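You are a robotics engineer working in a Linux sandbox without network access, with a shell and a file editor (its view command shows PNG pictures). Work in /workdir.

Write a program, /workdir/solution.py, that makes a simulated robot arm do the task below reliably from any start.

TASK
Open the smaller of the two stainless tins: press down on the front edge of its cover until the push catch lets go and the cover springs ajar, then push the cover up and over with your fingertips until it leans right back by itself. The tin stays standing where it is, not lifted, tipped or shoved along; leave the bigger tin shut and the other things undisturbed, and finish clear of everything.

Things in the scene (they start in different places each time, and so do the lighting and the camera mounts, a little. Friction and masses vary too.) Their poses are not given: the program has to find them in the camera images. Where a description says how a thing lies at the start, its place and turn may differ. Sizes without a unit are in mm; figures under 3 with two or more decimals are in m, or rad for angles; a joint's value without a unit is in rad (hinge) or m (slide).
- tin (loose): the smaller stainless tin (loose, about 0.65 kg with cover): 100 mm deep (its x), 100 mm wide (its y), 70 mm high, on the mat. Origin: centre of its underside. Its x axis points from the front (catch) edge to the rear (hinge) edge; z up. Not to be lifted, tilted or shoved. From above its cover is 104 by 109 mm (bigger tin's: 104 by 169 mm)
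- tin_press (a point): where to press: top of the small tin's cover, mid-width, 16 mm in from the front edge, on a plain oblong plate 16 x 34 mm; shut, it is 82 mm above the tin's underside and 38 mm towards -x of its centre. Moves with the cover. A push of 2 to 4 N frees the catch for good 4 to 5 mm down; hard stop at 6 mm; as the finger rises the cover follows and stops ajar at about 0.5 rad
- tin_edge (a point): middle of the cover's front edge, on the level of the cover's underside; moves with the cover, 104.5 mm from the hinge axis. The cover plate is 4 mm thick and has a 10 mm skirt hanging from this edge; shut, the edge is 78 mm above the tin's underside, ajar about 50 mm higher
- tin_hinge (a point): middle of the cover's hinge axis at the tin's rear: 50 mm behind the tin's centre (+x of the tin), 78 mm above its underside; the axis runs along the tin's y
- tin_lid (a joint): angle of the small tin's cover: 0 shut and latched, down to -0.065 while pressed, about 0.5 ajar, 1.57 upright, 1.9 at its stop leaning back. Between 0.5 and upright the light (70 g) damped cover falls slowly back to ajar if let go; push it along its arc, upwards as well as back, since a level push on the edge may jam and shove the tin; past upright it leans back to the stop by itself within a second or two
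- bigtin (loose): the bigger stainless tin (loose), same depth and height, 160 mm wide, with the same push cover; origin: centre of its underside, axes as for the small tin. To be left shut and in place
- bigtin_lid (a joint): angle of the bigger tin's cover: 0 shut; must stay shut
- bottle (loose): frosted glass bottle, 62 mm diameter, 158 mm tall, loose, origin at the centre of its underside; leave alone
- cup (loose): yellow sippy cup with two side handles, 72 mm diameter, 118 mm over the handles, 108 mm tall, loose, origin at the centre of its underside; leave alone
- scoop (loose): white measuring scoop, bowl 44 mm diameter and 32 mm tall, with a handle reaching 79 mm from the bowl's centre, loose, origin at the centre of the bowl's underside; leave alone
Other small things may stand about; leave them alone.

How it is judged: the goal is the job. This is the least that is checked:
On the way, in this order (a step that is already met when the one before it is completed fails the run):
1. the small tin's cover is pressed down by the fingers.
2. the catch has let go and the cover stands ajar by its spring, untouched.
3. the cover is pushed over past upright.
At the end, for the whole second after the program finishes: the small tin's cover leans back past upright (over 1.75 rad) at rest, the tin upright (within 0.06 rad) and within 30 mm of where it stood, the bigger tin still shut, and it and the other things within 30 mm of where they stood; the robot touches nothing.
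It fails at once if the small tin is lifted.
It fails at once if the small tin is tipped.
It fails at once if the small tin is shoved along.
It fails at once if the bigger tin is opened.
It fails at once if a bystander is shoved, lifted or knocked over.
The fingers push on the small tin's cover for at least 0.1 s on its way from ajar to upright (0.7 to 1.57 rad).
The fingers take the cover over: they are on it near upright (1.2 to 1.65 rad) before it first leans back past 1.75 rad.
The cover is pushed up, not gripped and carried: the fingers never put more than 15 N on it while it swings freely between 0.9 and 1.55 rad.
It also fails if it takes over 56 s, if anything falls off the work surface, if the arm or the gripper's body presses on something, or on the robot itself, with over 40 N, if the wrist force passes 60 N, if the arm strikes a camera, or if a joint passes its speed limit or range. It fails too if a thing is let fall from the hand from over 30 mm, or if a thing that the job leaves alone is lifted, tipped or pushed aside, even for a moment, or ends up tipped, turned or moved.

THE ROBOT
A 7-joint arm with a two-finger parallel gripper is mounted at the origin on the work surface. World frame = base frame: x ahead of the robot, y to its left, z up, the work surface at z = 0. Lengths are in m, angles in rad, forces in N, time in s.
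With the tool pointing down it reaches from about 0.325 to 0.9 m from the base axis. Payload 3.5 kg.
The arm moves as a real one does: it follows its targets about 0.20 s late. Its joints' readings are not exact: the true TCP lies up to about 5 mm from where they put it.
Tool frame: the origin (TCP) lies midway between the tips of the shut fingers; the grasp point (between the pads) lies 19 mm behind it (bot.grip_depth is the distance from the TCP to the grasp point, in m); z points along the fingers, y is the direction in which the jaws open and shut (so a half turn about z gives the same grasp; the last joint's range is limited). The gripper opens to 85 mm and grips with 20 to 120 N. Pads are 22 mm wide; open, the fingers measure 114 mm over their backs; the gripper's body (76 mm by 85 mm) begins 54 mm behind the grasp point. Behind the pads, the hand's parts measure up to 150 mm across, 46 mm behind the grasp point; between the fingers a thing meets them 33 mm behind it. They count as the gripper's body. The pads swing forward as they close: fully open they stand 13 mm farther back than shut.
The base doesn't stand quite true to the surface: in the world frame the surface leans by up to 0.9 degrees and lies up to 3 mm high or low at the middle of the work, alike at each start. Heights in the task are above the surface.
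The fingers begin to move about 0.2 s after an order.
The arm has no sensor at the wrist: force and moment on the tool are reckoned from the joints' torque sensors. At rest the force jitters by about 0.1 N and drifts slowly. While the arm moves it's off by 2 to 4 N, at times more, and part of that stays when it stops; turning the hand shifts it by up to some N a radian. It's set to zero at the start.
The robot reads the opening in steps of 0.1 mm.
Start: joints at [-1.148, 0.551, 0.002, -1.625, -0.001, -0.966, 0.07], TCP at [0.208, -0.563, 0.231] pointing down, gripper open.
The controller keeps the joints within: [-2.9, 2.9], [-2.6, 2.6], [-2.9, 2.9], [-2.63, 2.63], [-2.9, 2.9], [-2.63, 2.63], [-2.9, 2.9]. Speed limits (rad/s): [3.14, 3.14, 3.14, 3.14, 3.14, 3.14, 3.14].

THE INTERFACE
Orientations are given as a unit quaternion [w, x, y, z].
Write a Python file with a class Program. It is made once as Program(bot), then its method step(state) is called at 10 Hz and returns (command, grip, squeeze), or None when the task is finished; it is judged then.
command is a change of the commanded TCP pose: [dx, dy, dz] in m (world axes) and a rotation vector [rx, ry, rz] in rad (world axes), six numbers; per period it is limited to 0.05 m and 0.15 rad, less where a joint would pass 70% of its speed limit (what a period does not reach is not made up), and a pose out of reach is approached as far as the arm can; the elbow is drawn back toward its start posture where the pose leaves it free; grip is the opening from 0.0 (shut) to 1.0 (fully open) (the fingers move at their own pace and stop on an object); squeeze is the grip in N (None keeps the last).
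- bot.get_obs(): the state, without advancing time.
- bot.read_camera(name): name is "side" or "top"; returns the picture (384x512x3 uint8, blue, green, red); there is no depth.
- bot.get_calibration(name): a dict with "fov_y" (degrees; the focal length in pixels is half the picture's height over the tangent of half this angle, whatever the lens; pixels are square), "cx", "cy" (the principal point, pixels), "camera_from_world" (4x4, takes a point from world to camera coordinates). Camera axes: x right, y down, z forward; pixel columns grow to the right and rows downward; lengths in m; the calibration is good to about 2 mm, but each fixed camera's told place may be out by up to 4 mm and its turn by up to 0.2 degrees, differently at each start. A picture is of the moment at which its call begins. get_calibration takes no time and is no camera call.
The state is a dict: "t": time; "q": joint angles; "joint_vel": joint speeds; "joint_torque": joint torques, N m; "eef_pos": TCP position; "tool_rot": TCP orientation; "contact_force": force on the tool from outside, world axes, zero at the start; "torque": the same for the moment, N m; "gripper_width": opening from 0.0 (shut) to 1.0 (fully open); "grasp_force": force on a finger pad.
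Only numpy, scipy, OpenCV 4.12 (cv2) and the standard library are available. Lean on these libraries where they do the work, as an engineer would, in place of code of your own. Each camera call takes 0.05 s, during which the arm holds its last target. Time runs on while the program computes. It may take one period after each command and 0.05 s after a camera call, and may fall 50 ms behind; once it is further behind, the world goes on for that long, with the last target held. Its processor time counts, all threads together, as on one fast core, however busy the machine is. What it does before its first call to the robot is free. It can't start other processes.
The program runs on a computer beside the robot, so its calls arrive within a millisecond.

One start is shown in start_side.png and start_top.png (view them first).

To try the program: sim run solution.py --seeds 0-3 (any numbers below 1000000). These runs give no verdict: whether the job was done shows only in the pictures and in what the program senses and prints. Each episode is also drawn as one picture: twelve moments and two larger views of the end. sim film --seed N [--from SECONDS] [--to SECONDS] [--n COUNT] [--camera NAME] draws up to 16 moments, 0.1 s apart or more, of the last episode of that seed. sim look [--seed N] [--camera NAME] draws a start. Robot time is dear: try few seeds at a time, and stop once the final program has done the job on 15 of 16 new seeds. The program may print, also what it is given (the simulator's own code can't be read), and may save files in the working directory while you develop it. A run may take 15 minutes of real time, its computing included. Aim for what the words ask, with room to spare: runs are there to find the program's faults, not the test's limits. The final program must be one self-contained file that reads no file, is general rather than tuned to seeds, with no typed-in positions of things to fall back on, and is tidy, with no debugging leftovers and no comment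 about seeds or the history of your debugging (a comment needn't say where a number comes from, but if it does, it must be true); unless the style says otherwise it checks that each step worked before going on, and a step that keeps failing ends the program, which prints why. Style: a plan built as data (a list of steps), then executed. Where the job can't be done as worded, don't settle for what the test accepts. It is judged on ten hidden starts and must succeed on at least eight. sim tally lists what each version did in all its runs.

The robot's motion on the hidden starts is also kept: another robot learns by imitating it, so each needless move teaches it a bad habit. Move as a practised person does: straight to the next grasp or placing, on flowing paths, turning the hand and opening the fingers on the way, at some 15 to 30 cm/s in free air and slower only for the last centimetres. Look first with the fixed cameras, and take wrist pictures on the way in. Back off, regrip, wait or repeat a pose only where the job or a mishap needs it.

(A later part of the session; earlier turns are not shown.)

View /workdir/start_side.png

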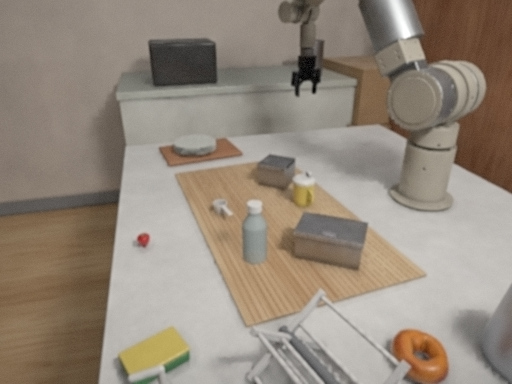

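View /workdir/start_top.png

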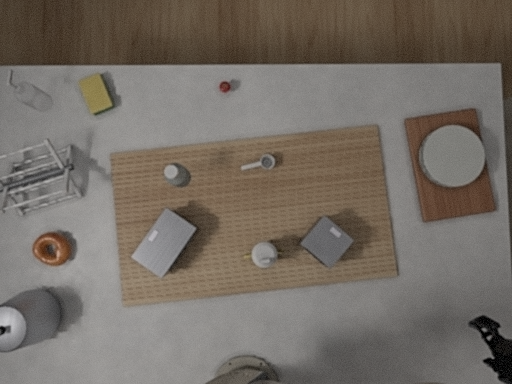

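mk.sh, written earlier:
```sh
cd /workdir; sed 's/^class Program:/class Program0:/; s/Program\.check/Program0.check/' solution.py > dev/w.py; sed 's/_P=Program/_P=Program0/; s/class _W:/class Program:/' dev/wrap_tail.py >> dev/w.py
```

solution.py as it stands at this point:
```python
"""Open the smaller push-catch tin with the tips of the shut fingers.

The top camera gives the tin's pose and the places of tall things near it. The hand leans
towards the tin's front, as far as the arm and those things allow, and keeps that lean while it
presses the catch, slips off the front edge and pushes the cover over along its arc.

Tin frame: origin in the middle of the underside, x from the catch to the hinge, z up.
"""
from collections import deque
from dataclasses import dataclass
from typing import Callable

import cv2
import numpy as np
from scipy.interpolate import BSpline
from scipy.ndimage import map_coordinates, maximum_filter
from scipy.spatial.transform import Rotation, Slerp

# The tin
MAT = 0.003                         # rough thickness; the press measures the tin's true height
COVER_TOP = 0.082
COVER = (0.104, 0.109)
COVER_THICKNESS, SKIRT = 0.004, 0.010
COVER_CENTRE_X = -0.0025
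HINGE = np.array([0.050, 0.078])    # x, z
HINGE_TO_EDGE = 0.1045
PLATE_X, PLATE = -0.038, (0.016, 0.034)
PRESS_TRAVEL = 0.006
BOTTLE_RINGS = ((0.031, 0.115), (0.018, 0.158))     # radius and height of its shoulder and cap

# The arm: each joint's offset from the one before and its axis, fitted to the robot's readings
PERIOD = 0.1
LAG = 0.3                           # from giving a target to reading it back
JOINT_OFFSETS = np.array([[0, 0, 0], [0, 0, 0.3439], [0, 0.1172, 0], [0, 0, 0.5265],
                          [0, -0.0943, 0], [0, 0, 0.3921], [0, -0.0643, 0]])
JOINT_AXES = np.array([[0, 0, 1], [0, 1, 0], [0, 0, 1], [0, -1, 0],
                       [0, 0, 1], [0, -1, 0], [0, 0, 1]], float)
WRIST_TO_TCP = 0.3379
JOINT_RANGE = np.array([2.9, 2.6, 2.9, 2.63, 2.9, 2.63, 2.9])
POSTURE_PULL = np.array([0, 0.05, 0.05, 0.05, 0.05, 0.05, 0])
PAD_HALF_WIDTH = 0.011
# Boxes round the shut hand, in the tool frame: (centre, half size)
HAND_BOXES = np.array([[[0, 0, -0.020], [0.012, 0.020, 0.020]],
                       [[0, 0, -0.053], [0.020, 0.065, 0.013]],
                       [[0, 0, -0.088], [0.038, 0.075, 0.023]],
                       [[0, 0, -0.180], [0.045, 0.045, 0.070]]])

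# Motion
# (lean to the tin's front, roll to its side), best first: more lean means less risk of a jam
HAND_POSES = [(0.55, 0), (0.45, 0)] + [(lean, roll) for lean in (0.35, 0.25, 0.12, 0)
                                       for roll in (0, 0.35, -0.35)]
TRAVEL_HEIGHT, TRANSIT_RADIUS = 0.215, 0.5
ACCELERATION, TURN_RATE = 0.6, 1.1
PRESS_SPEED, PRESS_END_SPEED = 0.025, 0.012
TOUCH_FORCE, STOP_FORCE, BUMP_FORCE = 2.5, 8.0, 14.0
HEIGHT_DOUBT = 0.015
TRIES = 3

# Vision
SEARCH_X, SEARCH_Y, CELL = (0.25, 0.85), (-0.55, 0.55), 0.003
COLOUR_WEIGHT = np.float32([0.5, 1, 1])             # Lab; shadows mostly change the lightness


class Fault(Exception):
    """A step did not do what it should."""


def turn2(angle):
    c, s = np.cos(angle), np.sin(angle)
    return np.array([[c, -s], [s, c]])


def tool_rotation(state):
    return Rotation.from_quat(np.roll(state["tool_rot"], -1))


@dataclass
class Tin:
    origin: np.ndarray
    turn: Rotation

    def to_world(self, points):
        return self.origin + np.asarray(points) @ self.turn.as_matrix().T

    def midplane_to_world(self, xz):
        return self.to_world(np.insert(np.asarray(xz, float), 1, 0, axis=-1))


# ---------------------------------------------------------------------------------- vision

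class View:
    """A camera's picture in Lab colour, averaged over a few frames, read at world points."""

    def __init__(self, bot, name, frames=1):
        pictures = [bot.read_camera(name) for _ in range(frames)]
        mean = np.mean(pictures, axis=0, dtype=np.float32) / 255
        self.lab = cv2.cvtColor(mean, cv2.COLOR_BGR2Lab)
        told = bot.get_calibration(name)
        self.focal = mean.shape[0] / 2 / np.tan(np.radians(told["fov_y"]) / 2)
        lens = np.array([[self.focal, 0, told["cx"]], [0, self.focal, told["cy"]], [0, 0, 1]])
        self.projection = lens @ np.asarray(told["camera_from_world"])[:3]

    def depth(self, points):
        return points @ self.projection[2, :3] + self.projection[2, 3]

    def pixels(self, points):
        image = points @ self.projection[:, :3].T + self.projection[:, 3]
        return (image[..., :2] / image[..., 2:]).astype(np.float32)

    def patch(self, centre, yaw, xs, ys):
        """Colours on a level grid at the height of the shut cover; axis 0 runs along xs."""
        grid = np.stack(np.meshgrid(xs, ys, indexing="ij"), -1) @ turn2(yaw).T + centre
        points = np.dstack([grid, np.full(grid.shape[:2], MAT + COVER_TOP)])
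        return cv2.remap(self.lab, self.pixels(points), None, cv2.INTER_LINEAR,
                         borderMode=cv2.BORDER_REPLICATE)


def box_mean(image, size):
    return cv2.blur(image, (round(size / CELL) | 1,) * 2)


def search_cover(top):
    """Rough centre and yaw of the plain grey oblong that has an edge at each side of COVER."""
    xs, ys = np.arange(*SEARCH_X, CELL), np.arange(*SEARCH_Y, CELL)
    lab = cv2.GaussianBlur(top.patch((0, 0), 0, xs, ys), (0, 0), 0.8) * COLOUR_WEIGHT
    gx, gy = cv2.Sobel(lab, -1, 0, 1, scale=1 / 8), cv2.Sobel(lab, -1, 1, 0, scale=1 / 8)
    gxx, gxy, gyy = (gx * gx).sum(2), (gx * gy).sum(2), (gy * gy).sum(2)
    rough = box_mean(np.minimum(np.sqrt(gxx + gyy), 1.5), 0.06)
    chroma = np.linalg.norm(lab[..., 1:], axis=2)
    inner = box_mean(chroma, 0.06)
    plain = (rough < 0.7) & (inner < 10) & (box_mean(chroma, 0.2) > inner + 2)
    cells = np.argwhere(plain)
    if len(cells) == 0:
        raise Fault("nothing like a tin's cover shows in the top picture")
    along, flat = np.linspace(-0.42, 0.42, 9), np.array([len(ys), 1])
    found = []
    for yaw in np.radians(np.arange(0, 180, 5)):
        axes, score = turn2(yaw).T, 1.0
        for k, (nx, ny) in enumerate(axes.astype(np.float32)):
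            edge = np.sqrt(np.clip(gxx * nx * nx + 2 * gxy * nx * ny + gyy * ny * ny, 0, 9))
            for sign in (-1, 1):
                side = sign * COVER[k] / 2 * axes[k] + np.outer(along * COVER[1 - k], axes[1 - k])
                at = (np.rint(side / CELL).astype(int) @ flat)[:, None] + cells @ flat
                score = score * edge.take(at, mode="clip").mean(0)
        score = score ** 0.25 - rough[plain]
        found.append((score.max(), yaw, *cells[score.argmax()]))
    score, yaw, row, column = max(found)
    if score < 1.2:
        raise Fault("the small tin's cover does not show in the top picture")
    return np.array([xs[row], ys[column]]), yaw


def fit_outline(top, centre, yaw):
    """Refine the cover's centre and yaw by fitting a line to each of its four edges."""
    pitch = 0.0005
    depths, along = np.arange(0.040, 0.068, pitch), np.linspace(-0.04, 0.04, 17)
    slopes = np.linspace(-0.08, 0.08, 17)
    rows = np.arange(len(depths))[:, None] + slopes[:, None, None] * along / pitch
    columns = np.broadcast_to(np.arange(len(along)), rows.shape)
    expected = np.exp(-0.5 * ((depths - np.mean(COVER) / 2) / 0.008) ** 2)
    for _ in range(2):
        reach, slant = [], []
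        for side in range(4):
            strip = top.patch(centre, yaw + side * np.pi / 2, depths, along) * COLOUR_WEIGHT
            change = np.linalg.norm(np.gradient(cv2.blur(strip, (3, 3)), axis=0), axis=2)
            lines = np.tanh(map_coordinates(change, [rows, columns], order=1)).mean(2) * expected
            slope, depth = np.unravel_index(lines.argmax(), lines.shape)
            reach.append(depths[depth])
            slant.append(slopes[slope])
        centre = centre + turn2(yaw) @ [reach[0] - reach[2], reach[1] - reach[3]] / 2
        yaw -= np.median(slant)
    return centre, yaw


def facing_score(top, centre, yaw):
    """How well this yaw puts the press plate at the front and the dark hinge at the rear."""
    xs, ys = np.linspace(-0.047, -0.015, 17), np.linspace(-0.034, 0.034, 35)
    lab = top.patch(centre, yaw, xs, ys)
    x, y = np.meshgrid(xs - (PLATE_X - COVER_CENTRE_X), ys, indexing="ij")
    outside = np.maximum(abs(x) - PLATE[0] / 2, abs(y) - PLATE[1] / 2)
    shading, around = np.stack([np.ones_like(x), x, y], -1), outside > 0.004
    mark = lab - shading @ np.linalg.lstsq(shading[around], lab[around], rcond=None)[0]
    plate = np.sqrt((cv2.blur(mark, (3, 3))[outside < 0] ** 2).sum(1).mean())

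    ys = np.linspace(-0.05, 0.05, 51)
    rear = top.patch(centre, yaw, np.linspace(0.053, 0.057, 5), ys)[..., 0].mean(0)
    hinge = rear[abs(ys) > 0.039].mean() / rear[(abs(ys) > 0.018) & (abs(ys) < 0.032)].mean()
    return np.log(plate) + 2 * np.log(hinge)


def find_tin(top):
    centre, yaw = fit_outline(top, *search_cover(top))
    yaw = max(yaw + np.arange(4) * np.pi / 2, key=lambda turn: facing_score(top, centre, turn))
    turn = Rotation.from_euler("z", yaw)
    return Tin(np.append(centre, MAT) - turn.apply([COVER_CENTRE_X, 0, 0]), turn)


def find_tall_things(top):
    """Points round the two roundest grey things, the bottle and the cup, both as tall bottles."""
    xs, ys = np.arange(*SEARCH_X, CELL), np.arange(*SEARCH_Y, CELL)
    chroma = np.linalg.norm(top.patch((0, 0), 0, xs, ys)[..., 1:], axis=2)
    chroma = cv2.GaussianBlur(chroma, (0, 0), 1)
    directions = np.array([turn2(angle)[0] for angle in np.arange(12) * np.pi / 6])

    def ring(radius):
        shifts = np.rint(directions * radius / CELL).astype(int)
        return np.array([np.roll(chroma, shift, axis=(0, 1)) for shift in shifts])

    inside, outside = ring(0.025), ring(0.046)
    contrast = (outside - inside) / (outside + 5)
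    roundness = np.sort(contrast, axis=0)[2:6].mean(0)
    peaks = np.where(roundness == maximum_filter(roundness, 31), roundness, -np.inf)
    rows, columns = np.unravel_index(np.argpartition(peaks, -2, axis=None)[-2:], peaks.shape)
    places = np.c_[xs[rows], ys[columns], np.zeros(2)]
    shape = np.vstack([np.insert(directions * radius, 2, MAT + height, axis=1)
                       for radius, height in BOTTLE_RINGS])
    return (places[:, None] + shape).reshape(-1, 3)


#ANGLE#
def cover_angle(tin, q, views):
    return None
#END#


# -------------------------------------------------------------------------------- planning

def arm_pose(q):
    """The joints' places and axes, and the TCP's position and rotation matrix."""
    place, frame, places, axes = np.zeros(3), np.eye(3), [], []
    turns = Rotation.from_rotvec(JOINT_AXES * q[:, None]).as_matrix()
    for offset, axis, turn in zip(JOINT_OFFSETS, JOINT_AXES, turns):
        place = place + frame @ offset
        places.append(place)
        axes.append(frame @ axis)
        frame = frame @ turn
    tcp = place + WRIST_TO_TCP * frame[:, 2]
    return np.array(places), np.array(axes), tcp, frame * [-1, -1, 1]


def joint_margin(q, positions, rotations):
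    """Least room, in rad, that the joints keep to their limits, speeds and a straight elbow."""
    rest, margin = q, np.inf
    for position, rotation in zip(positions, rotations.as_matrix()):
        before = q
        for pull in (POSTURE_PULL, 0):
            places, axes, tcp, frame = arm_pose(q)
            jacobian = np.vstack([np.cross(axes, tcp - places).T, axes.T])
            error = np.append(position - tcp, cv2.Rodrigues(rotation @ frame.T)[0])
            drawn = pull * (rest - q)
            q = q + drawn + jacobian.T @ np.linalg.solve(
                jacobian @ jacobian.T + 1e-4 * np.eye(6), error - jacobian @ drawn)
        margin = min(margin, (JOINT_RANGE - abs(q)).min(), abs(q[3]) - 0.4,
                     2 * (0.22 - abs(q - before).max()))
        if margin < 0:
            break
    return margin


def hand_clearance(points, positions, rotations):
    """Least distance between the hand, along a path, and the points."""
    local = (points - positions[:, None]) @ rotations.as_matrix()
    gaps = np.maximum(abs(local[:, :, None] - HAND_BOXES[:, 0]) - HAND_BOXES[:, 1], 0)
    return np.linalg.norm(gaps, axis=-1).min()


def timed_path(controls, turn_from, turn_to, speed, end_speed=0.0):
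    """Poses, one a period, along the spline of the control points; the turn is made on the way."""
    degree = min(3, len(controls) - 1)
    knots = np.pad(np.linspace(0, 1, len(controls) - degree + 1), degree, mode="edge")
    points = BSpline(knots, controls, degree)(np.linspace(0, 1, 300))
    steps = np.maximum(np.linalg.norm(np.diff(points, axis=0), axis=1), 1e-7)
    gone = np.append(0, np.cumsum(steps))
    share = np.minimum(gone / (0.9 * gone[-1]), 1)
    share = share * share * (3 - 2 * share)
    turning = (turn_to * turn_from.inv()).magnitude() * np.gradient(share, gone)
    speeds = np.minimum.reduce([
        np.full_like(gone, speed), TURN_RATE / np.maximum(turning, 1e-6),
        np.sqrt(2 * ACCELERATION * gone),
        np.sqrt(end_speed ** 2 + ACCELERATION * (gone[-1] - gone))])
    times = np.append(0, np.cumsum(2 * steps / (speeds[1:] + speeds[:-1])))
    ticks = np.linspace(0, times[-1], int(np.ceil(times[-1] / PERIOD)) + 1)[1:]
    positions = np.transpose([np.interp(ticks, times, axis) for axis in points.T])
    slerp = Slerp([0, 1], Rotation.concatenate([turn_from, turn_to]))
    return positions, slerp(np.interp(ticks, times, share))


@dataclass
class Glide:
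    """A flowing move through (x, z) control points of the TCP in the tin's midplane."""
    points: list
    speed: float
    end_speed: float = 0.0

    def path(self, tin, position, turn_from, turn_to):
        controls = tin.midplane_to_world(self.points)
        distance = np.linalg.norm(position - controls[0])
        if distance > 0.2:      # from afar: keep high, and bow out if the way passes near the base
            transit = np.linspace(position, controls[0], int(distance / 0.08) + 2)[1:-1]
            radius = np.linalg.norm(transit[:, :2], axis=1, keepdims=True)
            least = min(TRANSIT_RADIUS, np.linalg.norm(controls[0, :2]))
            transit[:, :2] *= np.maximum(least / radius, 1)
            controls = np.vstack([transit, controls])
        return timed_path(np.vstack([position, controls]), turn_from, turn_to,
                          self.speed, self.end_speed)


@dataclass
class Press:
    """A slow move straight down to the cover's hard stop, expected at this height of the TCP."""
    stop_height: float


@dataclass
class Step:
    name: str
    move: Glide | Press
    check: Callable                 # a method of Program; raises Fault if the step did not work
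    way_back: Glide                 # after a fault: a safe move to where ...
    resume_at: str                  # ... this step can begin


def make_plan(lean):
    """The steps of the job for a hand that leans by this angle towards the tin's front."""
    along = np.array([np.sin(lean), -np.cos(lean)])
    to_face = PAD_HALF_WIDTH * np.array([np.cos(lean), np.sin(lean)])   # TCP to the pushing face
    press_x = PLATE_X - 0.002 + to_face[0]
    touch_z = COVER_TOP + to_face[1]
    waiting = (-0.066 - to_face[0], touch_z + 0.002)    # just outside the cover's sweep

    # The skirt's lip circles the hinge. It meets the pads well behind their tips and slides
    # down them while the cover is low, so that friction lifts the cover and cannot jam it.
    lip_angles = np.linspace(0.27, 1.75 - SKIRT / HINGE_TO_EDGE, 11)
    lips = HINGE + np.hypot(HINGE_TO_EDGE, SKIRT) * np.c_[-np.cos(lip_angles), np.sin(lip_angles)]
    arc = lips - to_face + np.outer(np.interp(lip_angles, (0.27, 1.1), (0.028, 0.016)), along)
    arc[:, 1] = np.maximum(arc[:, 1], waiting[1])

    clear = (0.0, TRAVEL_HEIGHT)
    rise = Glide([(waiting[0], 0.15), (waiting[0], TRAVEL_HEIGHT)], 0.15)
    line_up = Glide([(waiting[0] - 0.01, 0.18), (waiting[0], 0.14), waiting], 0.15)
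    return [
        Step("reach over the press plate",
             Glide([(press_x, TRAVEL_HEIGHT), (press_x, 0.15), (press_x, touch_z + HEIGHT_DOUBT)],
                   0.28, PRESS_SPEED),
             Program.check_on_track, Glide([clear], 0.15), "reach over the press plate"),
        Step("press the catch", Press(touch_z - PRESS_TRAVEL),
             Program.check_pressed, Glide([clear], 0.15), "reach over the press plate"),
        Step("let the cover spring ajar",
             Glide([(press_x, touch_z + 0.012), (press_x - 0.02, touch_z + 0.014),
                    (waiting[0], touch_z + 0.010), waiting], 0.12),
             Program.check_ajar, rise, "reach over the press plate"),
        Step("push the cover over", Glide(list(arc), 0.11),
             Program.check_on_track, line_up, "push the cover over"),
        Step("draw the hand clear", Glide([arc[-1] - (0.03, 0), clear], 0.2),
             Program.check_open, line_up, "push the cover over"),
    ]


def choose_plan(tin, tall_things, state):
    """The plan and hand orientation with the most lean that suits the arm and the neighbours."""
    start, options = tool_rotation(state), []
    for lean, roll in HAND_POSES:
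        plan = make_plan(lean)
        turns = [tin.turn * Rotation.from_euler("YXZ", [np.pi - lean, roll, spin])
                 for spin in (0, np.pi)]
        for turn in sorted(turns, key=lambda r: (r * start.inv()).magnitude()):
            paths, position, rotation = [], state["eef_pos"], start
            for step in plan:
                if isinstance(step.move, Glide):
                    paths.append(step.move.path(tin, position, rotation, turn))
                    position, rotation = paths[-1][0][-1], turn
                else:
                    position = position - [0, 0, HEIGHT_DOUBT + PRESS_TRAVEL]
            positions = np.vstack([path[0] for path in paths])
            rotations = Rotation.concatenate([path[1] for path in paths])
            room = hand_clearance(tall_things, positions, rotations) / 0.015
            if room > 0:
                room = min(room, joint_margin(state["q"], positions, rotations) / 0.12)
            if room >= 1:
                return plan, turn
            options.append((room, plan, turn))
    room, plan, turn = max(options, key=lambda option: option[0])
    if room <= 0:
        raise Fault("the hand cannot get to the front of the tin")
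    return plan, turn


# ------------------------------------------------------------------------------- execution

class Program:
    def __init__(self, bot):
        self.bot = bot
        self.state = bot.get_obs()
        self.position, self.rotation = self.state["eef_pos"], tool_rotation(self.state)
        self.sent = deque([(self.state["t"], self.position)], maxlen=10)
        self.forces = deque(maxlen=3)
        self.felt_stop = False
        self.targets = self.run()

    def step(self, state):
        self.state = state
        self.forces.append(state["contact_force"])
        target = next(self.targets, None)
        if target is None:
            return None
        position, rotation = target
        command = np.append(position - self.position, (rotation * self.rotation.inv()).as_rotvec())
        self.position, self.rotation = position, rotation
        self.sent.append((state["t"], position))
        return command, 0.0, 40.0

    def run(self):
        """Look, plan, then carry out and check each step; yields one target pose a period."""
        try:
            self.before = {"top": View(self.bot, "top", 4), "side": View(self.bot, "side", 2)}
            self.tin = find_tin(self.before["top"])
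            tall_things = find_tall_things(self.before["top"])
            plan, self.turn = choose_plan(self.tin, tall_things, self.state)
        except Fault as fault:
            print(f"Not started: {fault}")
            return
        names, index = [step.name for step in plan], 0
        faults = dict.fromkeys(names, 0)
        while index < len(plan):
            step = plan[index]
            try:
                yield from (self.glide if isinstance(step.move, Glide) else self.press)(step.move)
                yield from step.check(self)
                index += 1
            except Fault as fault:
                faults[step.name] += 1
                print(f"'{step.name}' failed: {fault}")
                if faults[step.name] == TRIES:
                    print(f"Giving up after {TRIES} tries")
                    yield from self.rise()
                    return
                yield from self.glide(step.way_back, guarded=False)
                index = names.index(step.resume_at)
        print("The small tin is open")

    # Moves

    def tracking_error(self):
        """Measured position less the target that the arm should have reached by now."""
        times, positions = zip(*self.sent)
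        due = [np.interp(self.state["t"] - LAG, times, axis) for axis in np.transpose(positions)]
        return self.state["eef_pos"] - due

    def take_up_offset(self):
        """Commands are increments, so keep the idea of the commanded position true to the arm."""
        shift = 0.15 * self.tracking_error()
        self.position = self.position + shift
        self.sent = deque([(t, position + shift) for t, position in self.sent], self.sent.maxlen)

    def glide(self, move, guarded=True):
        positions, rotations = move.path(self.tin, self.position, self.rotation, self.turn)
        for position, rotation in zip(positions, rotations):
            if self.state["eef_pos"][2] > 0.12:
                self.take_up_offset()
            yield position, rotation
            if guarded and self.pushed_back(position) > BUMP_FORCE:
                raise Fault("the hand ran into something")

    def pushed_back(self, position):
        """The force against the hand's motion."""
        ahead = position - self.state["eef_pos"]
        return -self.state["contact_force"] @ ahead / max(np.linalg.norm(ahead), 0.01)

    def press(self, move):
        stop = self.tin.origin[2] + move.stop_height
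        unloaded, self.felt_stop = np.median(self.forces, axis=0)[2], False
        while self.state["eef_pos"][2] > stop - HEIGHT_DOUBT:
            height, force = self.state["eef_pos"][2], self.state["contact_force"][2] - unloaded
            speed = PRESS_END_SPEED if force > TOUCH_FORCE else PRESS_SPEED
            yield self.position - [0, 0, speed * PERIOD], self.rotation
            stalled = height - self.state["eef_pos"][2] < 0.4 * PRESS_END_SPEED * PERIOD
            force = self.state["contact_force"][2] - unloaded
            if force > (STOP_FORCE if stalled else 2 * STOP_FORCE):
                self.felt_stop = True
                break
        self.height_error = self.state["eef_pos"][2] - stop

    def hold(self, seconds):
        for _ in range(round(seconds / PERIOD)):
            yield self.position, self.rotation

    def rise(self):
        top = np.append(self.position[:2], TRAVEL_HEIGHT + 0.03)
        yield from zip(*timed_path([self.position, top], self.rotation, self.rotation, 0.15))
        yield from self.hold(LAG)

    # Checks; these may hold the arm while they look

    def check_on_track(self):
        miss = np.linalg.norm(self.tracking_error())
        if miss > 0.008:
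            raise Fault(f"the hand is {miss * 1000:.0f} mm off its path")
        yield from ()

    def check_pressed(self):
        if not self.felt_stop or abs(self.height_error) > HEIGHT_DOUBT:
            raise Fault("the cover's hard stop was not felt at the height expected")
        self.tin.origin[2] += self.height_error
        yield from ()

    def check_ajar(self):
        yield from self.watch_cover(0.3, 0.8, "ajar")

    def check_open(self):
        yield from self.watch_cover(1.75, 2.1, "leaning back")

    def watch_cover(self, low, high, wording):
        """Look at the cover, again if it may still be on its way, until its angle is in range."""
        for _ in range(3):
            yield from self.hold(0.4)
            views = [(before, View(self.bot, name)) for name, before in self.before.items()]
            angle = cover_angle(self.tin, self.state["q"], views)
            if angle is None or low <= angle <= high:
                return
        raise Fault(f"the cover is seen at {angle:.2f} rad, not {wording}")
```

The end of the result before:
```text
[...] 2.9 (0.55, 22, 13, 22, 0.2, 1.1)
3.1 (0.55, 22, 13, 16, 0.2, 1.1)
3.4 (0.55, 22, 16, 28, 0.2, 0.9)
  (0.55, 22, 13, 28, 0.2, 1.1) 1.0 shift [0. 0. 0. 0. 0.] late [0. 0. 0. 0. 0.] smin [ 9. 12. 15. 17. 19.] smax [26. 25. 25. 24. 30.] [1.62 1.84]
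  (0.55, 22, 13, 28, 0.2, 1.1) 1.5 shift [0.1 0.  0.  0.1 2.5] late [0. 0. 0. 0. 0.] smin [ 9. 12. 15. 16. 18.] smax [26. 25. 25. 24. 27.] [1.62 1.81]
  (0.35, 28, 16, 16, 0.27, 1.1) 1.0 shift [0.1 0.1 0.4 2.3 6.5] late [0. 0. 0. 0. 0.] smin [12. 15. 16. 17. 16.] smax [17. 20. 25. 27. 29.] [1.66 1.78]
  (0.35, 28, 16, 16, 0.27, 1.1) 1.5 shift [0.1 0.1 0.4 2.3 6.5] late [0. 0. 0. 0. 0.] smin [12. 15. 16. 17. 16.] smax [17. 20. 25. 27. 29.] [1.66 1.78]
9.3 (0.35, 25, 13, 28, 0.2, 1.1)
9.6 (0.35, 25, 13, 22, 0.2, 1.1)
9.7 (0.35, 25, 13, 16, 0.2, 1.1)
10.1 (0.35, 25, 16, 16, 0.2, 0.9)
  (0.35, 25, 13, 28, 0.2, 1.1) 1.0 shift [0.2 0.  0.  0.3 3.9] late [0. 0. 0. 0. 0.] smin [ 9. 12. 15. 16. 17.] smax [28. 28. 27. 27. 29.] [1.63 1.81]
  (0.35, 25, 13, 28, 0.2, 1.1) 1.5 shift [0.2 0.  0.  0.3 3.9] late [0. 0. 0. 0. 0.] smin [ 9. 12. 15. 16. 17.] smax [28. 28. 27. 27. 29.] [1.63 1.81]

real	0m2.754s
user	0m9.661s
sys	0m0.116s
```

```bash
cd /workdir; python3 - <<'E'
s=open('solution.py').read()
a=s.index('#ANGLE#'); b=s.index('#END#')+6
s=s[:a]+'''def robot_mask(view, q):
    """The pixels that the arm and the hand may hide."""
    places, _, tcp, frame = arm_pose(q)
    mask = np.zeros(view.lab.shape[:2], np.uint8)
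    for centre, half in HAND_BOXES:
        corners = tcp + (centre + BOX_CORNERS * (half + 0.006)) @ frame.T
        cv2.fillConvexPoly(mask, cv2.convexHull(view.pixels(corners).astype(np.int32)), 1)
    chain = np.vstack([places[2:], tcp - 0.2 * frame[:, 2]])
    for start, end, radius in zip(chain, chain[1:], LINK_RADII):
        balls = np.linspace(start, end, 12)
        for pixel, depth in zip(view.pixels(balls).astype(int), view.depth(balls)):
            cv2.circle(mask, pixel.tolist(), int(view.focal * radius / max(depth, 0.1)), 1, -1)
    return mask


def cover_outline(view, tin, angle):
    """Pixels along the outline that the cover has at this angle, and the outline's normals."""
    depth = np.where(BOX_CORNERS[:, 0] > 0, -HINGE_TO_EDGE, 0)
    height = np.where(BOX_CORNERS[:, 2] > 0, COVER_THICKNESS, -SKIRT * (depth < 0))
    xz = HINGE + np.c_[depth, height] @ turn2(angle)
    corners = tin.to_world(np.insert(xz, 1, BOX_CORNERS[:, 1] * COVER[1] / 2, axis=1))
    hull = cv2.convexHull(view.pixels(corners))[:, 0]
    points, normals = [], []
    for start, side in zip(hull, np.roll(hull, -1, axis=0) - hull):
        length = np.linalg.norm(side)
        for gone in np.arange(0.75, length, 1.5):
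            points.append(start + side * gone / length)
            normals.append(side[::-1] * (1, -1) / length)
    return np.array(points, np.float32), np.array(normals, np.float32)


def cover_scores(tin, q, views, angles):
    found, seen = np.zeros((2, len(views), len(angles)))
    for k, (before, now) in enumerate(views):
        hidden = robot_mask(now, q)
        slopes = [[cv2.Sobel(image * COLOUR_WEIGHT, -1, dx, 1 - dx, scale=1 / 8) for dx in (1, 0)]
                  for image in (now.lab, now.lab - before.lab)]
        for i, angle in enumerate(angles):
            points, normals = cover_outline(now, tin, angle)
            column, row = np.clip(points, 0, np.array(hidden.shape[::-1]) - 1).astype(int).T
            visible = hidden[row, column] == 0
            tried = points + SHIFTS[:, None]
            across = [np.linalg.norm(
                cv2.remap(gx, tried, None, cv2.INTER_LINEAR) * normals[:, :1]
                + cv2.remap(gy, tried, None, cv2.INTER_LINEAR) * normals[:, 1:], axis=2)
                for gx, gy in slopes]
            edge = np.clip(np.minimum(*across) - 0.4, 0, 1.2) / 1.2
            found[k, i] = ((edge @ visible) * np.exp(-(SHIFTS ** 2).sum(1) / 60)).max()
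            seen[k, i] = visible.sum()
    return found, seen


def cover_angle(tin, q, views):
    angles = np.arange(0.0, 2.01, 0.1)
    found, seen = cover_scores(tin, q, views, angles)
    score = found.sum(0) / (seen.sum(0) + 20)
    print(round(angles[score.argmax()],2), score.max().round(2))
'''+s[b:]
s=s.replace("# Boxes round","LINK_RADII = (0.10, 0.12, 0.08, 0.07, 0.055)        # from the upper arm to the flange\n# Boxes round")
s=s.replace("COLOUR_WEIGHT = np","BOX_CORNERS = np.array(list(product((-1, 1), repeat=3)))\nSHIFTS = np.float32(list(product(range(-3, 4), repeat=2)))      # pixels of calibration error\nCOLOUR_WEIGHT = np",1)
s=s.replace("from typing","from itertools import product\nfrom typing")
s=s.replace('''    # The skirt's lip circles the hinge. It meets the pads well behind their tips and slides
    # down them while the cover is low, so that friction lifts the cover and cannot jam it.
    lip_angles = np.linspace(0.27,''','''    # The skirt's lip circles the hinge. It slides towards the fingertips while the cover is low
    # and away from them near upright, so that friction helps the cover on instead of wedging it.
    lip_angles = np.linspace(0.2,''')
s=s.replace("    arc = lips - to_face + np.outer(np.interp(lip_angles, (0.27, 1.1), (0.028, 0.016)), along)","    overlap = np.interp(lip_angles, (0.2, 1.1, 1.65), (0.023, 0.014, 0.020))\n    arc = lips - to_face + np.outer(overlap, along)")
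s=s.replace("PRESS_SPEED, PRESS_END_SPEED = 0.025, 0.012\nTOUCH_FORCE, STOP_FORCE, BUMP_FORCE = 2.5, 8.0, 14.0\nHEIGHT_DOUBT = 0.015","PRESS_SPEED, CREEP_SPEED = 0.018, 0.005\nTOUCH_FORCE, STOP_FORCE, BUMP_FORCE = 1.8, 7.5, 14.0\nHOVER, HEIGHT_DOUBT = 0.009, 0.015")
s=s.replace("touch_z + HEIGHT_DOUBT","touch_z + HOVER").replace("HEIGHT_DOUBT + PRESS_TRAVEL","HOVER + PRESS_TRAVEL")
a=s.index("    def press(self, move)"); b=s.index("    def hold(")
s=s[:a]+'''    def press(self, move):
        """Go down, creeping once the catch is felt, until the force says the cover is at its stop."""
        stop = self.tin.origin[2] + move.stop_height
        free, self.felt_stop = list(self.forces), False
        while self.state["eef_pos"][2] > stop - HEIGHT_DOUBT:
            force = self.forces[-1] - np.median(free[-5:])      # the reading's zero drifts
            if force > STOP_FORCE:
                self.felt_stop = True
                break
            if force < TOUCH_FORCE:
                free.append(self.forces[-1])
            speed = PRESS_SPEED if force < TOUCH_FORCE else CREEP_SPEED
            yield self.position - [0, 0, speed * PERIOD], self.rotation
        self.height_error = self.state["eef_pos"][2] - stop

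'''+s[b:]
s=s.replace('self.forces.append(state["contact_force"])','self.forces.append(state["contact_force"][2])')
s=s.replace('''[(press_x, touch_z + 0.012), (press_x - 0.02, touch_z + 0.014),
                    (waiting[0], touch_z + 0.010), waiting]''','''[(press_x, touch_z + 0.010), (press_x - 0.02, touch_z + 0.010),
                    (waiting[0] + 0.008, touch_z + 0.006), waiting]''')
open('solution.py','w').write(s)
E
cat > dev/ang.py <<'E'
import pickle,sys,glob,time; sys.path.insert(0,'.')
from solution import *
cv2.setNumThreads(1); np.set_printoptions(precision=0,suppress=True,linewidth=200)
class B:
    def __init__(s,fr,c): s.fr=list(fr); s.c=c
    def read_camera(s,n): return s.fr.pop(0)
    def get_calibration(s,n): return s.c
A=np.arange(0,2.01,.1); M=[]
for f in sorted(glob.glob('data/r_*.pk')):
    d=pickle.load(open(f,'rb')); tin=Tin(d['o'],Rotation.from_euler('z',d['yaw']))
    S={k:[s for s in d['shots'] if s[0]==k] for k in('top','side')}; N=dict(top=4,side=2)
    bef={k:View(B([s[3] for s in S[k][:N[k]]],d['cal'][k]),k,N[k]) for k in S}
    for a,b in zip(S['top'][4:],S['side'][2:]):
        V=[(bef[k],View(B([s[3]],d['cal'][k]),k)) for k,s in(('top',a),('side',b))]
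        t=time.time(); fo,se=cover_scores(tin,a[2],V,A); sc=fo.sum(0)/(se.sum(0)+20)
        print(f[7:-3].ljust(9),'%.1f'%a[1],'%.1f'%A[sc.argmax()],100*sc,se[:,sc.argmax()],fo[:,sc.argmax()],'%.3f'%(time.time()-t))
        M.append(np.vstack([cv2.resize(np.where(robot_mask(v[1],a[2])[...,None]>0,s[3]//2+np.uint8([0,0,60]),s[3]),None,fx=.5,fy=.5,interpolation=3) for v,s in zip(V,(a,b))]))
M=M[:16]
while len(M)%8: M.append(M[0]*0)
cv2.imwrite('dev/t.png',np.vstack([np.hstack(M[i:i+8]) for i in range(0,len(M),8)]))
E
sed 's/        Step("press the catch".*/        #/; s/             Program.check_pressed.*//' solution.py > /tmp/nopress.py; cp solution.py /tmp/keep.py
sh dev/mk.sh; sim run dev/w.py --seeds 4-7 | grep -v drawn; python3 dev/ang.py; sim tally | tail -2
```

View /workdir/dev/t.png

```text
seed 4: ran (10.93 s, 0.33 s of it while the program computed)
  peaks (forces smoothed over 0.04 s; joint_speed as a share of its limit): {'wrist_N': 11.42, 'joint_speed': 0.15}
  printed:
    0.5 0.43
    angle None
    1.9 0.71
    angle None
    The small tin is open
    -107_179 tin [ 0.4728 -0.1072  0.0045] lean 0.55 t0 0.62
seed 5: ran (12.02 s, 0.33 s of it while the program computed)
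  peaks (forces smoothed over 0.04 s; joint_speed as a share of its limit): {'wrist_N': 11.12, 'joint_speed': 0.17}
  printed:
    0.4 0.7
    angle None
    1.9 0.75
    angle None
    The small tin is open
    186_162 tin [0.5582 0.1858 0.003 ] lean 0.55 t0 0.61
seed 6: ran (11.35 s, 0.35 s of it while the program computed)
  peaks (forces smoothed over 0.04 s; joint_speed as a share of its limit): {'wrist_N': 11.51, 'joint_speed': 0.22}
  printed:
    0.4 0.83
    angle None
    1.9 0.76
    angle None
    The small tin is open
    58_48 tin [0.5684 0.0583 0.0038] lean 0.55 t0 0.60
seed 7: ran (10.66 s, 0.36 s of it while the program computed)
  peaks (forces smoothed over 0.04 s; joint_speed as a share of its limit): {'wrist_N': 9.17, 'joint_speed': 0.17}
  printed:
    0.4 0.66
    angle None
    1.9 0.78
    angle None
    The small tin is open
    -326_209 tin [ 0.5536 -0.3264  0.0061] lean 0.55 t0 0.63
4 run
-107_179  6.1 0.5 [34. 40. 28. 29. 39. 43. 37. 23. 20. 17. 12. 10. 10.  9.  8.  7.  6.  6.  6.  5.  5.] [ 0. 59.] [ 0. 34.] 0.046
-107_179  9.5 1.9 [51. 52. 39. 28. 26. 27. 28. 28. 31. 25. 24. 28. 28. 28. 30. 34. 39. 56. 71. 71. 62.] [ 0. 69.] [ 0. 63.] 0.044
-326_209  5.8 0.4 [57. 59. 62. 60. 66. 66. 65. 57. 47. 43. 36. 27. 24. 23. 22. 21. 21. 20. 19. 19. 18.] [50. 35.] [49. 20.] 0.044
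-326_209  9.2 1.9 [53. 54. 50. 43. 45. 46. 41. 35. 36. 37. 37. 38. 36. 39. 43. 53. 57. 72. 76. 78. 75.] [57. 66.] [54. 57.] 0.043
-392_353  5.0 0.5 [54. 53. 53. 61. 68. 73. 69. 61. 48. 38. 37. 31. 29. 27. 24. 23. 24. 23. 22. 20. 20.] [99. 51.] [87. 37.] 0.041
-392_353  8.3 1.9 [57. 55. 51. 50. 49. 46. 46. 42. 43. 40. 39. 38. 38. 37. 36. 42. 43. 56. 67. 78. 66.] [80. 51.] [73. 44.] 0.042
186_162   7.2 0.4 [55. 57. 51. 60. 70. 65. 66. 55. 41. 33. 28. 29. 27. 21. 20. 19. 14. 12. 12. 12. 12.] [ 0. 88.] [ 0. 75.] 0.049
186_162   10.6 1.9 [65. 60. 50. 37. 32. 28. 25. 28. 31. 33. 34. 33. 31. 31. 39. 46. 48. 48. 67. 75. 58.] [ 0. 85.] [ 0. 79.] 0.051
21_108    6.4 0.6 [69. 71. 78. 82. 84. 85. 85. 84. 75. 64. 59. 57. 53. 50. 47. 45. 43. 42. 36. 34. 31.] [99. 62.] [92. 62.] 0.050
21_108    9.6 1.9 [48. 45. 46. 46. 45. 43. 40. 37. 36. 35. 36. 35. 35. 36. 34. 38. 47. 65. 74. 80. 72.] [75. 91.] [74. 76.] 0.051
297_111   7.5 0.5 [54. 54. 56. 70. 76. 78. 76. 72. 60. 53. 47. 41. 38. 36. 33. 30. 27. 25. 24. 23. 23.] [64. 95.] [64. 77.] 0.053
297_111   10.8 1.9 [33. 28. 22. 21. 20. 20. 18. 15. 14. 13. 12. 14. 15. 15. 18. 22. 24. 22. 43. 60. 45.] [  0. 105.] [ 0. 75.] 0.049
58_48     6.5 0.4 [70. 73. 80. 80. 83. 81. 82. 76. 70. 64. 62. 56. 53. 52. 50. 44. 42. 39. 39. 37. 34.] [98. 77.] [89. 73.] 0.047
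58_48     9.9 1.9 [44. 40. 44. 45. 47. 47. 42. 38. 36. 36. 36. 38. 38. 38. 39. 43. 45. 64. 73. 76. 69.] [80. 97.] [65. 84.] 0.047
98_233    7.0 0.7 [70. 71. 72. 74. 73. 73. 75. 77. 73. 55. 44. 41. 39. 36. 33. 29. 27. 24. 23. 23. 22.] [97.  7.] [93.  3.] 0.047
98_233    10.2 1.9 [60. 58. 56. 50. 51. 56. 61. 53. 54. 55. 55. 54. 57. 58. 59. 64. 60. 70. 70. 76. 71.] [66. 73.] [61. 59.] 0.044
version 5, dev/w.py: 4 runs, on seeds 4-7; peak wrist force 12 N, highest fall 0 mm, largest shift of a thing to be left alone 2 mm
The program as it stands hasn't run.
```

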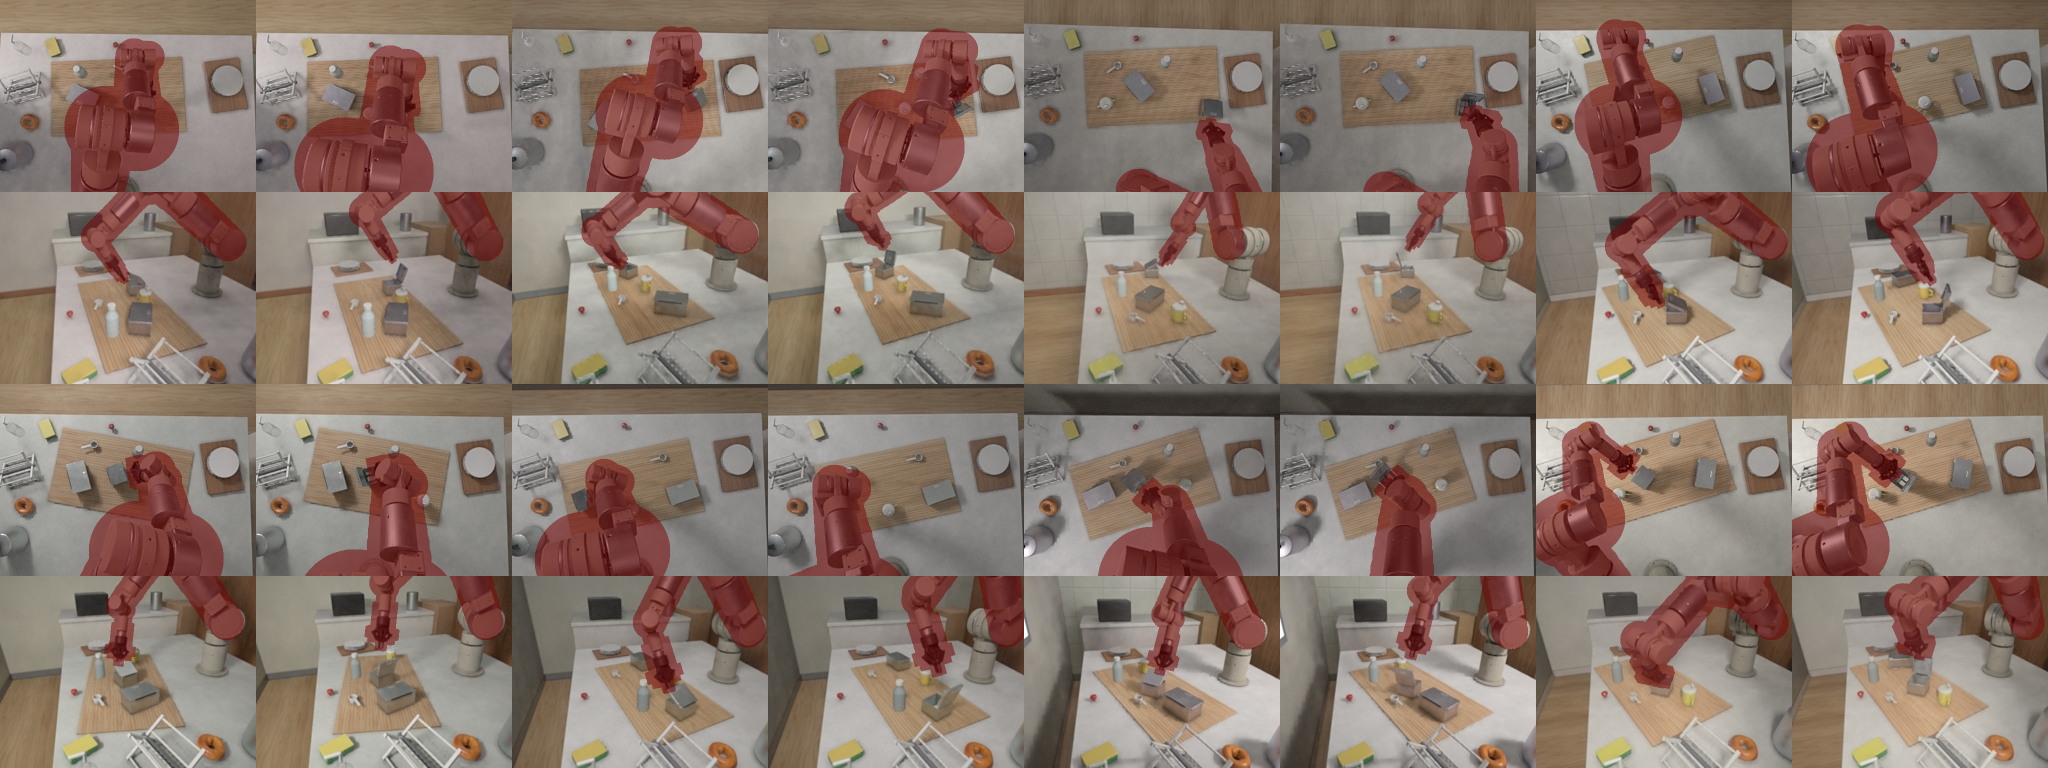

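```bash
cd /workdir; python3 - <<'E'
s=open('solution.py').read()
s=s.replace('''            edge = np.clip(np.minimum(*across) - 0.4, 0, 1.2) / 1.2
            found[k, i] = ((edge @ visible) * np.exp(-(SHIFTS ** 2).sum(1) / 60)).max()
''','''            edge = np.maximum(np.minimum(*across) - EDGE_NOISE, 0)
            found[k, i] = ((edge / (edge + 1)) @ visible * shift_weights).max()
''')
s=s.replace('''        hidden = robot_mask(now, q)
''','''        hidden = robot_mask(now, q)
        shift_weights = np.exp(-0.5 * (SHIFTS ** 2).sum(1) / PIXEL_DOUBT[now.name] ** 2)
''')
s=s.replace("        pictures = [bot","        self.name = name\n        pictures = [bot")
s=s.replace("      # pixels of calibration error\n","\nPIXEL_DOUBT = {\"top\": 2.0, \"side\": 5.0}             # the tin's pose comes from the top camera\nEDGE_NOISE = 0.4\n")
s=s.replace('''    print(round(angles[score.argmax()],2), score.max().round(2))
''','''    return angles[score.argmax()] if score.max() > 0.2 else 0.0
''')
open('solution.py','w').write(s)
E
python3 dev/ang.py
sh dev/mk.sh; cp dev/w.py dev/inj.py; cat >> dev/inj.py <<'E'

_press,_glide=Program0.press,Program0.glide
_n={'p':0,'g':0}
def _p(self,move):
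    _n['p']+=1
    if _n['p']==1:
        self.felt_stop,self.height_error=True,0.0; return
    yield from _press(self,move)
def _g(self,move,guarded=True):
    if len(move.points)==11:
        _n['g']+=1
        if _n['g']==1:
            yield from _glide(self,Glide(move.points[:7],move.speed),guarded)
            yield from _glide(self,Glide([move.points[6]+[-0.03,0.02],(-0.03,0.215)],0.15),guarded); _n['skip']=1; return
    if _n.pop('skip',0):
        yield from _glide(self,Glide([move.points[-1]],0.1),guarded); return
    yield from _glide(self,move,guarded)
Program0.press,Program0.glide=_p,_g
E
sim run dev/inj.py --seeds 0-1 ; sim run dev/inj.py --seeds 9;  python3 dev/ang.py | grep -v -E '^(-107|-326|-392|186_|21_|297_|58_|98_)'; sim tally | tail -2
```

```text
-107_179  6.1 0.5 [23. 26. 20. 21. 28. 31. 26. 17. 14. 12.  8.  7.  7.  6.  6.  5.  5.  4.  4.  4.  4.] [ 0. 59.] [ 0. 24.] 0.046
-107_179  9.5 1.9 [33. 34. 26. 18. 18. 18. 19. 18. 19. 15. 16. 19. 19. 20. 21. 24. 27. 40. 51. 53. 45.] [ 0. 69.] [ 0. 47.] 0.045
-326_209  5.8 0.4 [37. 39. 42. 36. 45. 44. 41. 35. 26. 25. 20. 17. 15. 14. 13. 12. 14. 13. 13. 12. 12.] [50. 35.] [33. 14.] 0.043
-326_209  9.2 1.9 [34. 34. 32. 27. 28. 29. 26. 21. 22. 23. 25. 26. 25. 27. 30. 36. 38. 44. 52. 58. 50.] [57. 66.] [39. 43.] 0.042
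-392_353  5.0 0.5 [36. 34. 34. 41. 46. 47. 42. 34. 27. 22. 20. 17. 15. 14. 13. 12. 15. 14. 13. 13. 12.] [99. 51.] [54. 26.] 0.041
-392_353  8.3 1.9 [35. 33. 30. 31. 32. 31. 29. 28. 28. 27. 26. 26. 25. 23. 23. 27. 26. 35. 42. 52. 36.] [80. 51.] [47. 31.] 0.042
186_162   7.2 0.4 [36. 39. 34. 40. 49. 47. 43. 37. 28. 23. 20. 20. 18. 15. 13. 13. 10.  8.  8.  7.  7.] [ 0. 88.] [ 0. 53.] 0.044
186_162   10.6 1.9 [41. 42. 34. 26. 22. 19. 18. 18. 21. 22. 23. 23. 22. 20. 26. 32. 33. 32. 47. 55. 40.] [ 0. 85.] [ 0. 58.] 0.046
21_108    6.4 0.4 [48. 49. 53. 55. 57. 57. 55. 54. 46. 40. 37. 35. 33. 32. 31. 30. 30. 30. 26. 25. 23.] [99. 67.] [58. 48.] 0.048
21_108    9.6 1.9 [32. 31. 32. 32. 31. 30. 28. 26. 25. 24. 24. 24. 24. 25. 23. 24. 27. 39. 49. 55. 45.] [75. 91.] [52. 51.] 0.049
297_111   7.5 0.5 [38. 39. 40. 48. 54. 57. 55. 52. 43. 37. 33. 30. 27. 24. 22. 19. 18. 16. 16. 16. 15.] [64. 95.] [49. 54.] 0.053
297_111   10.8 1.9 [22. 19. 16. 15. 14. 14. 13. 11. 11. 10.  9. 11. 11. 11. 13. 15. 16. 16. 28. 39. 29.] [  0. 105.] [ 0. 49.] 0.053
58_48     6.5 0.4 [46. 48. 52. 53. 56. 55. 55. 50. 42. 40. 37. 34. 33. 32. 32. 27. 28. 26. 27. 26. 23.] [98. 77.] [57. 53.] 0.053
58_48     9.9 1.9 [28. 25. 28. 29. 31. 30. 27. 25. 23. 23. 23. 24. 24. 25. 25. 24. 28. 37. 45. 49. 42.] [80. 97.] [39. 58.] 0.052
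98_233    7.0 0.3 [49. 50. 51. 51. 50. 48. 50. 47. 40. 33. 27. 23. 21. 20. 18. 16. 15. 14. 15. 15. 15.] [98.  9.] [62.  3.] 0.048
98_233    10.2 1.9 [39. 38. 37. 33. 34. 36. 38. 34. 34. 35. 35. 35. 37. 38. 38. 42. 41. 40. 45. 52. 45.] [66. 73.] [43. 39.] 0.048
seed 0: ran (21.32 s, 0.72 s of it while the program computed)
  peaks (forces smoothed over 0.04 s; joint_speed as a share of its limit): {'wrist_N': 9.1, 'joint_speed': 0.2}
  printed:
    angle 0.0
    angle 0.0
    angle 0.0
    'let the cover spring ajar' failed: the cover is seen at 0.00 rad, not ajar
    angle 0.6000000000000001
    angle 0.5
    angle 0.5
    angle 0.5
    'draw the hand clear' failed: the cover is seen at 0.50 rad, not leaning back
    angle 1.9000000000000001
    The small tin is open
    -302_107 tin [ 0.6027 -0.3023  0.0069] lean 0.55 t0 0.59
seed 1: ran (20.95 s, 0.75 s of it while the program computed)
  peaks (forces smoothed over 0.04 s; joint_speed as a share of its limit): {'wrist_N': 17.41, 'joint_speed': 0.15}
  printed:
    angle 0.0
    angle 0.0
    angle 0.0
    'let the cover spring ajar' failed: the cover is seen at 0.00 rad, not ajar
    angle 0.0
    angle 0.0
    angle 0.0
    'let the cover spring ajar' failed: the cover is seen at 0.00 rad, not ajar
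    angle 0.0
    angle 0.0
    angle 0.0
    'let the cover spring ajar' failed: the cover is seen at 0.00 rad, not ajar
    Giving up after 3 tries
    -146_150 tin [ 0.4675 -0.1457  0.0051] lean 0.55 t0 0.62
seed 0 drawn, picture: /workdir/pics/film_27_0.png
seed 1 drawn, picture: /workdir/pics/film_27_1.png
2 run
seed 9: ran (22.6 s, 0.6 s of it while the program computed)
  peaks (forces smoothed over 0.04 s; joint_speed as a share of its limit): {'wrist_N': 12.38, 'joint_speed': 0.15}
  printed:
    angle 0.0
    angle 0.0
    angle 0.0
    'let the cover spring ajar' failed: the cover is seen at 0.00 rad, not ajar
    angle 0.5
    angle 0.5
    angle 0.5
    angle 0.5
    'draw the hand clear' failed: the cover is seen at 0.50 rad, not leaning back
    angle 1.9000000000000001
    The small tin is open
    153_165 tin [0.4984 0.1535 0.0025] lean 0.55 t0 0.59
seed 9 drawn, picture: /workdir/pics/film_28_9.png
1 run
-146_150  4.5 0.6 [ 7.  8.  7.  7.  7.  8. 10.  9.  9.  7.  5.  4.  5.  6.  6.  6.  6.  4.  5.  5.  5.] [ 0. 61.] [0. 8.] 0.041
-146_150  5.0 0.6 [7. 8. 7. 6. 6. 7. 9. 8. 7. 5. 4. 3. 5. 5. 5. 5. 6. 4. 5. 5. 4.] [ 0. 61.] [0. 7.] 0.042
-146_150  5.6 0.6 [ 7.  9.  7.  7.  7.  7. 10. 10.  8.  7.  5.  4.  5.  5.  6.  7.  6.  4.  5.  5.  5.] [ 0. 61.] [0. 8.] 0.042
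-146_150  10.7 0.0 [27. 25. 20. 21. 22. 23. 23. 26. 21. 16. 13. 10.  8.  8.  8.  7.  7.  7.  7.  8.  8.] [ 0. 63.] [ 0. 23.] 0.043
-146_150  11.2 0.0 [26. 25. 20. 21. 22. 22. 23. 26. 21. 16. 13. 10.  8.  8.  8.  7.  7.  7.  7.  8.  8.] [ 0. 63.] [ 0. 22.] 0.043
-146_150  11.8 0.0 [27. 25. 19. 21. 22. 22. 23. 26. 20. 16. 13. 10.  8.  7.  7.  7.  6.  7.  6.  7.  7.] [ 0. 63.] [ 0. 22.] 0.042
-146_150  16.7 0.0 [28. 25. 19. 21. 22. 23. 22. 25. 20. 15. 13. 10.  8.  7.  7.  7.  7.  7.  7.  8.  8.] [ 0. 63.] [ 0. 23.] 0.042
-146_150  17.3 0.0 [27. 25. 19. 21. 21. 23. 23. 26. 21. 16. 13. 10.  8.  7.  8.  7.  7.  7.  7.  8.  8.] [ 0. 63.] [ 0. 23.] 0.042
-146_150  17.8 0.0 [26. 24. 19. 21. 21. 22. 23. 25. 20. 16. 13.  9.  8.  7.  7.  6.  7.  7.  7.  8.  8.] [ 0. 63.] [ 0. 22.] 0.042
-302_107  4.3 0.0 [16. 14. 14. 14. 13. 13. 14. 14. 12. 11. 11. 11. 10. 10.  9.  9.  9.  8.  7.  9. 10.] [86. 61.] [16. 11.] 0.044
-302_107  4.9 0.0 [17. 16. 15. 14. 14. 13. 15. 16. 13. 12. 12. 12. 11. 11. 10. 10.  9.  8.  8.  8. 10.] [88. 61.] [17. 13.] 0.046
-302_107  5.5 0.0 [17. 14. 13. 13. 13. 13. 13. 14. 12. 11. 11. 11. 10.  9.  9.  9.  9.  8.  7.  8.  9.] [93. 61.] [17. 12.] 0.043
-302_107  10.4 0.6 [54. 58. 58. 60. 63. 64. 66. 64. 57. 49. 46. 47. 46. 41. 42. 37. 35. 33. 29. 28. 27.] [104.  49.] [84. 29.] 0.042
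-302_107  13.8 0.5 [50. 49. 52. 55. 59. 59. 57. 55. 51. 46. 44. 43. 41. 35. 36. 33. 31. 29. 26. 26. 26.] [73. 71.] [59. 39.] 0.042
-302_107  14.4 0.5 [49. 49. 52. 55. 59. 59. 57. 54. 51. 46. 44. 42. 40. 35. 36. 32. 31. 29. 26. 26. 25.] [73. 71.] [58. 39.] 0.043
-302_107  14.9 0.5 [49. 49. 52. 55. 59. 59. 57. 54. 51. 46. 44. 42. 40. 35. 36. 33. 31. 29. 26. 26. 25.] [73. 71.] [58. 39.] 0.042
-302_107  19.9 1.9 [44. 44. 41. 42. 43. 43. 43. 41. 40. 38. 37. 35. 34. 33. 34. 31. 36. 40. 43. 57. 44.] [65. 76.] [50. 41.] 0.043
153_165   5.5 0.0 [10.  9.  8.  7.  7.  7.  5.  5.  5.  5.  5.  5.  5.  6.  5.  5.  5.  5.  5.  4.  4.] [ 0. 77.] [ 0. 10.] 0.045
153_165   6.1 0.1 [9. 9. 8. 7. 7. 6. 5. 5. 5. 5. 5. 5. 6. 6. 4. 5. 5. 5. 5. 4. 4.] [ 0. 77.] [0. 8.] 0.045
153_165   6.6 0.0 [9. 8. 7. 7. 7. 7. 5. 5. 5. 5. 5. 5. 5. 5. 5. 5. 5. 4. 4. 4. 4.] [ 0. 77.] [0. 8.] 0.045
153_165   11.8 0.5 [25. 26. 19. 20. 23. 26. 23. 21. 15. 12. 10.  9. 10.  8.  7.  6.  6.  6.  6.  6.  6.] [ 0. 82.] [ 0. 27.] 0.047
153_165   15.1 0.5 [23. 25. 18. 22. 24. 27. 23. 22. 15. 12. 10. 10. 10.  8.  7.  7.  7.  6.  6.  6.  6.] [ 0. 82.] [ 0. 28.] 0.046
153_165   15.7 0.5 [23. 24. 17. 21. 24. 27. 23. 21. 14. 11.  9.  9. 10.  8.  6.  6.  6.  5.  5.  6.  5.] [ 0. 82.] [ 0. 27.] 0.045
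153_165   16.2 0.5 [22. 24. 17. 21. 24. 27. 23. 21. 15. 12.  9.  9. 10.  8.  7.  6.  6.  6.  6.  6.  6.] [ 0. 82.] [ 0. 28.] 0.047
153_165   21.2 1.9 [29. 29. 22. 20. 18. 14. 16. 19. 19. 17. 17. 19. 18. 19. 18. 19. 22. 26. 35. 46. 40.] [ 0. 81.] [ 0. 46.] 0.049
version 6, dev/inj.py: 3 runs, on seeds 0-1,9; peak wrist force 17 N, highest fall 0 mm, largest shift of a thing to be left alone 0 mm
The program as it stands hasn't run.
```

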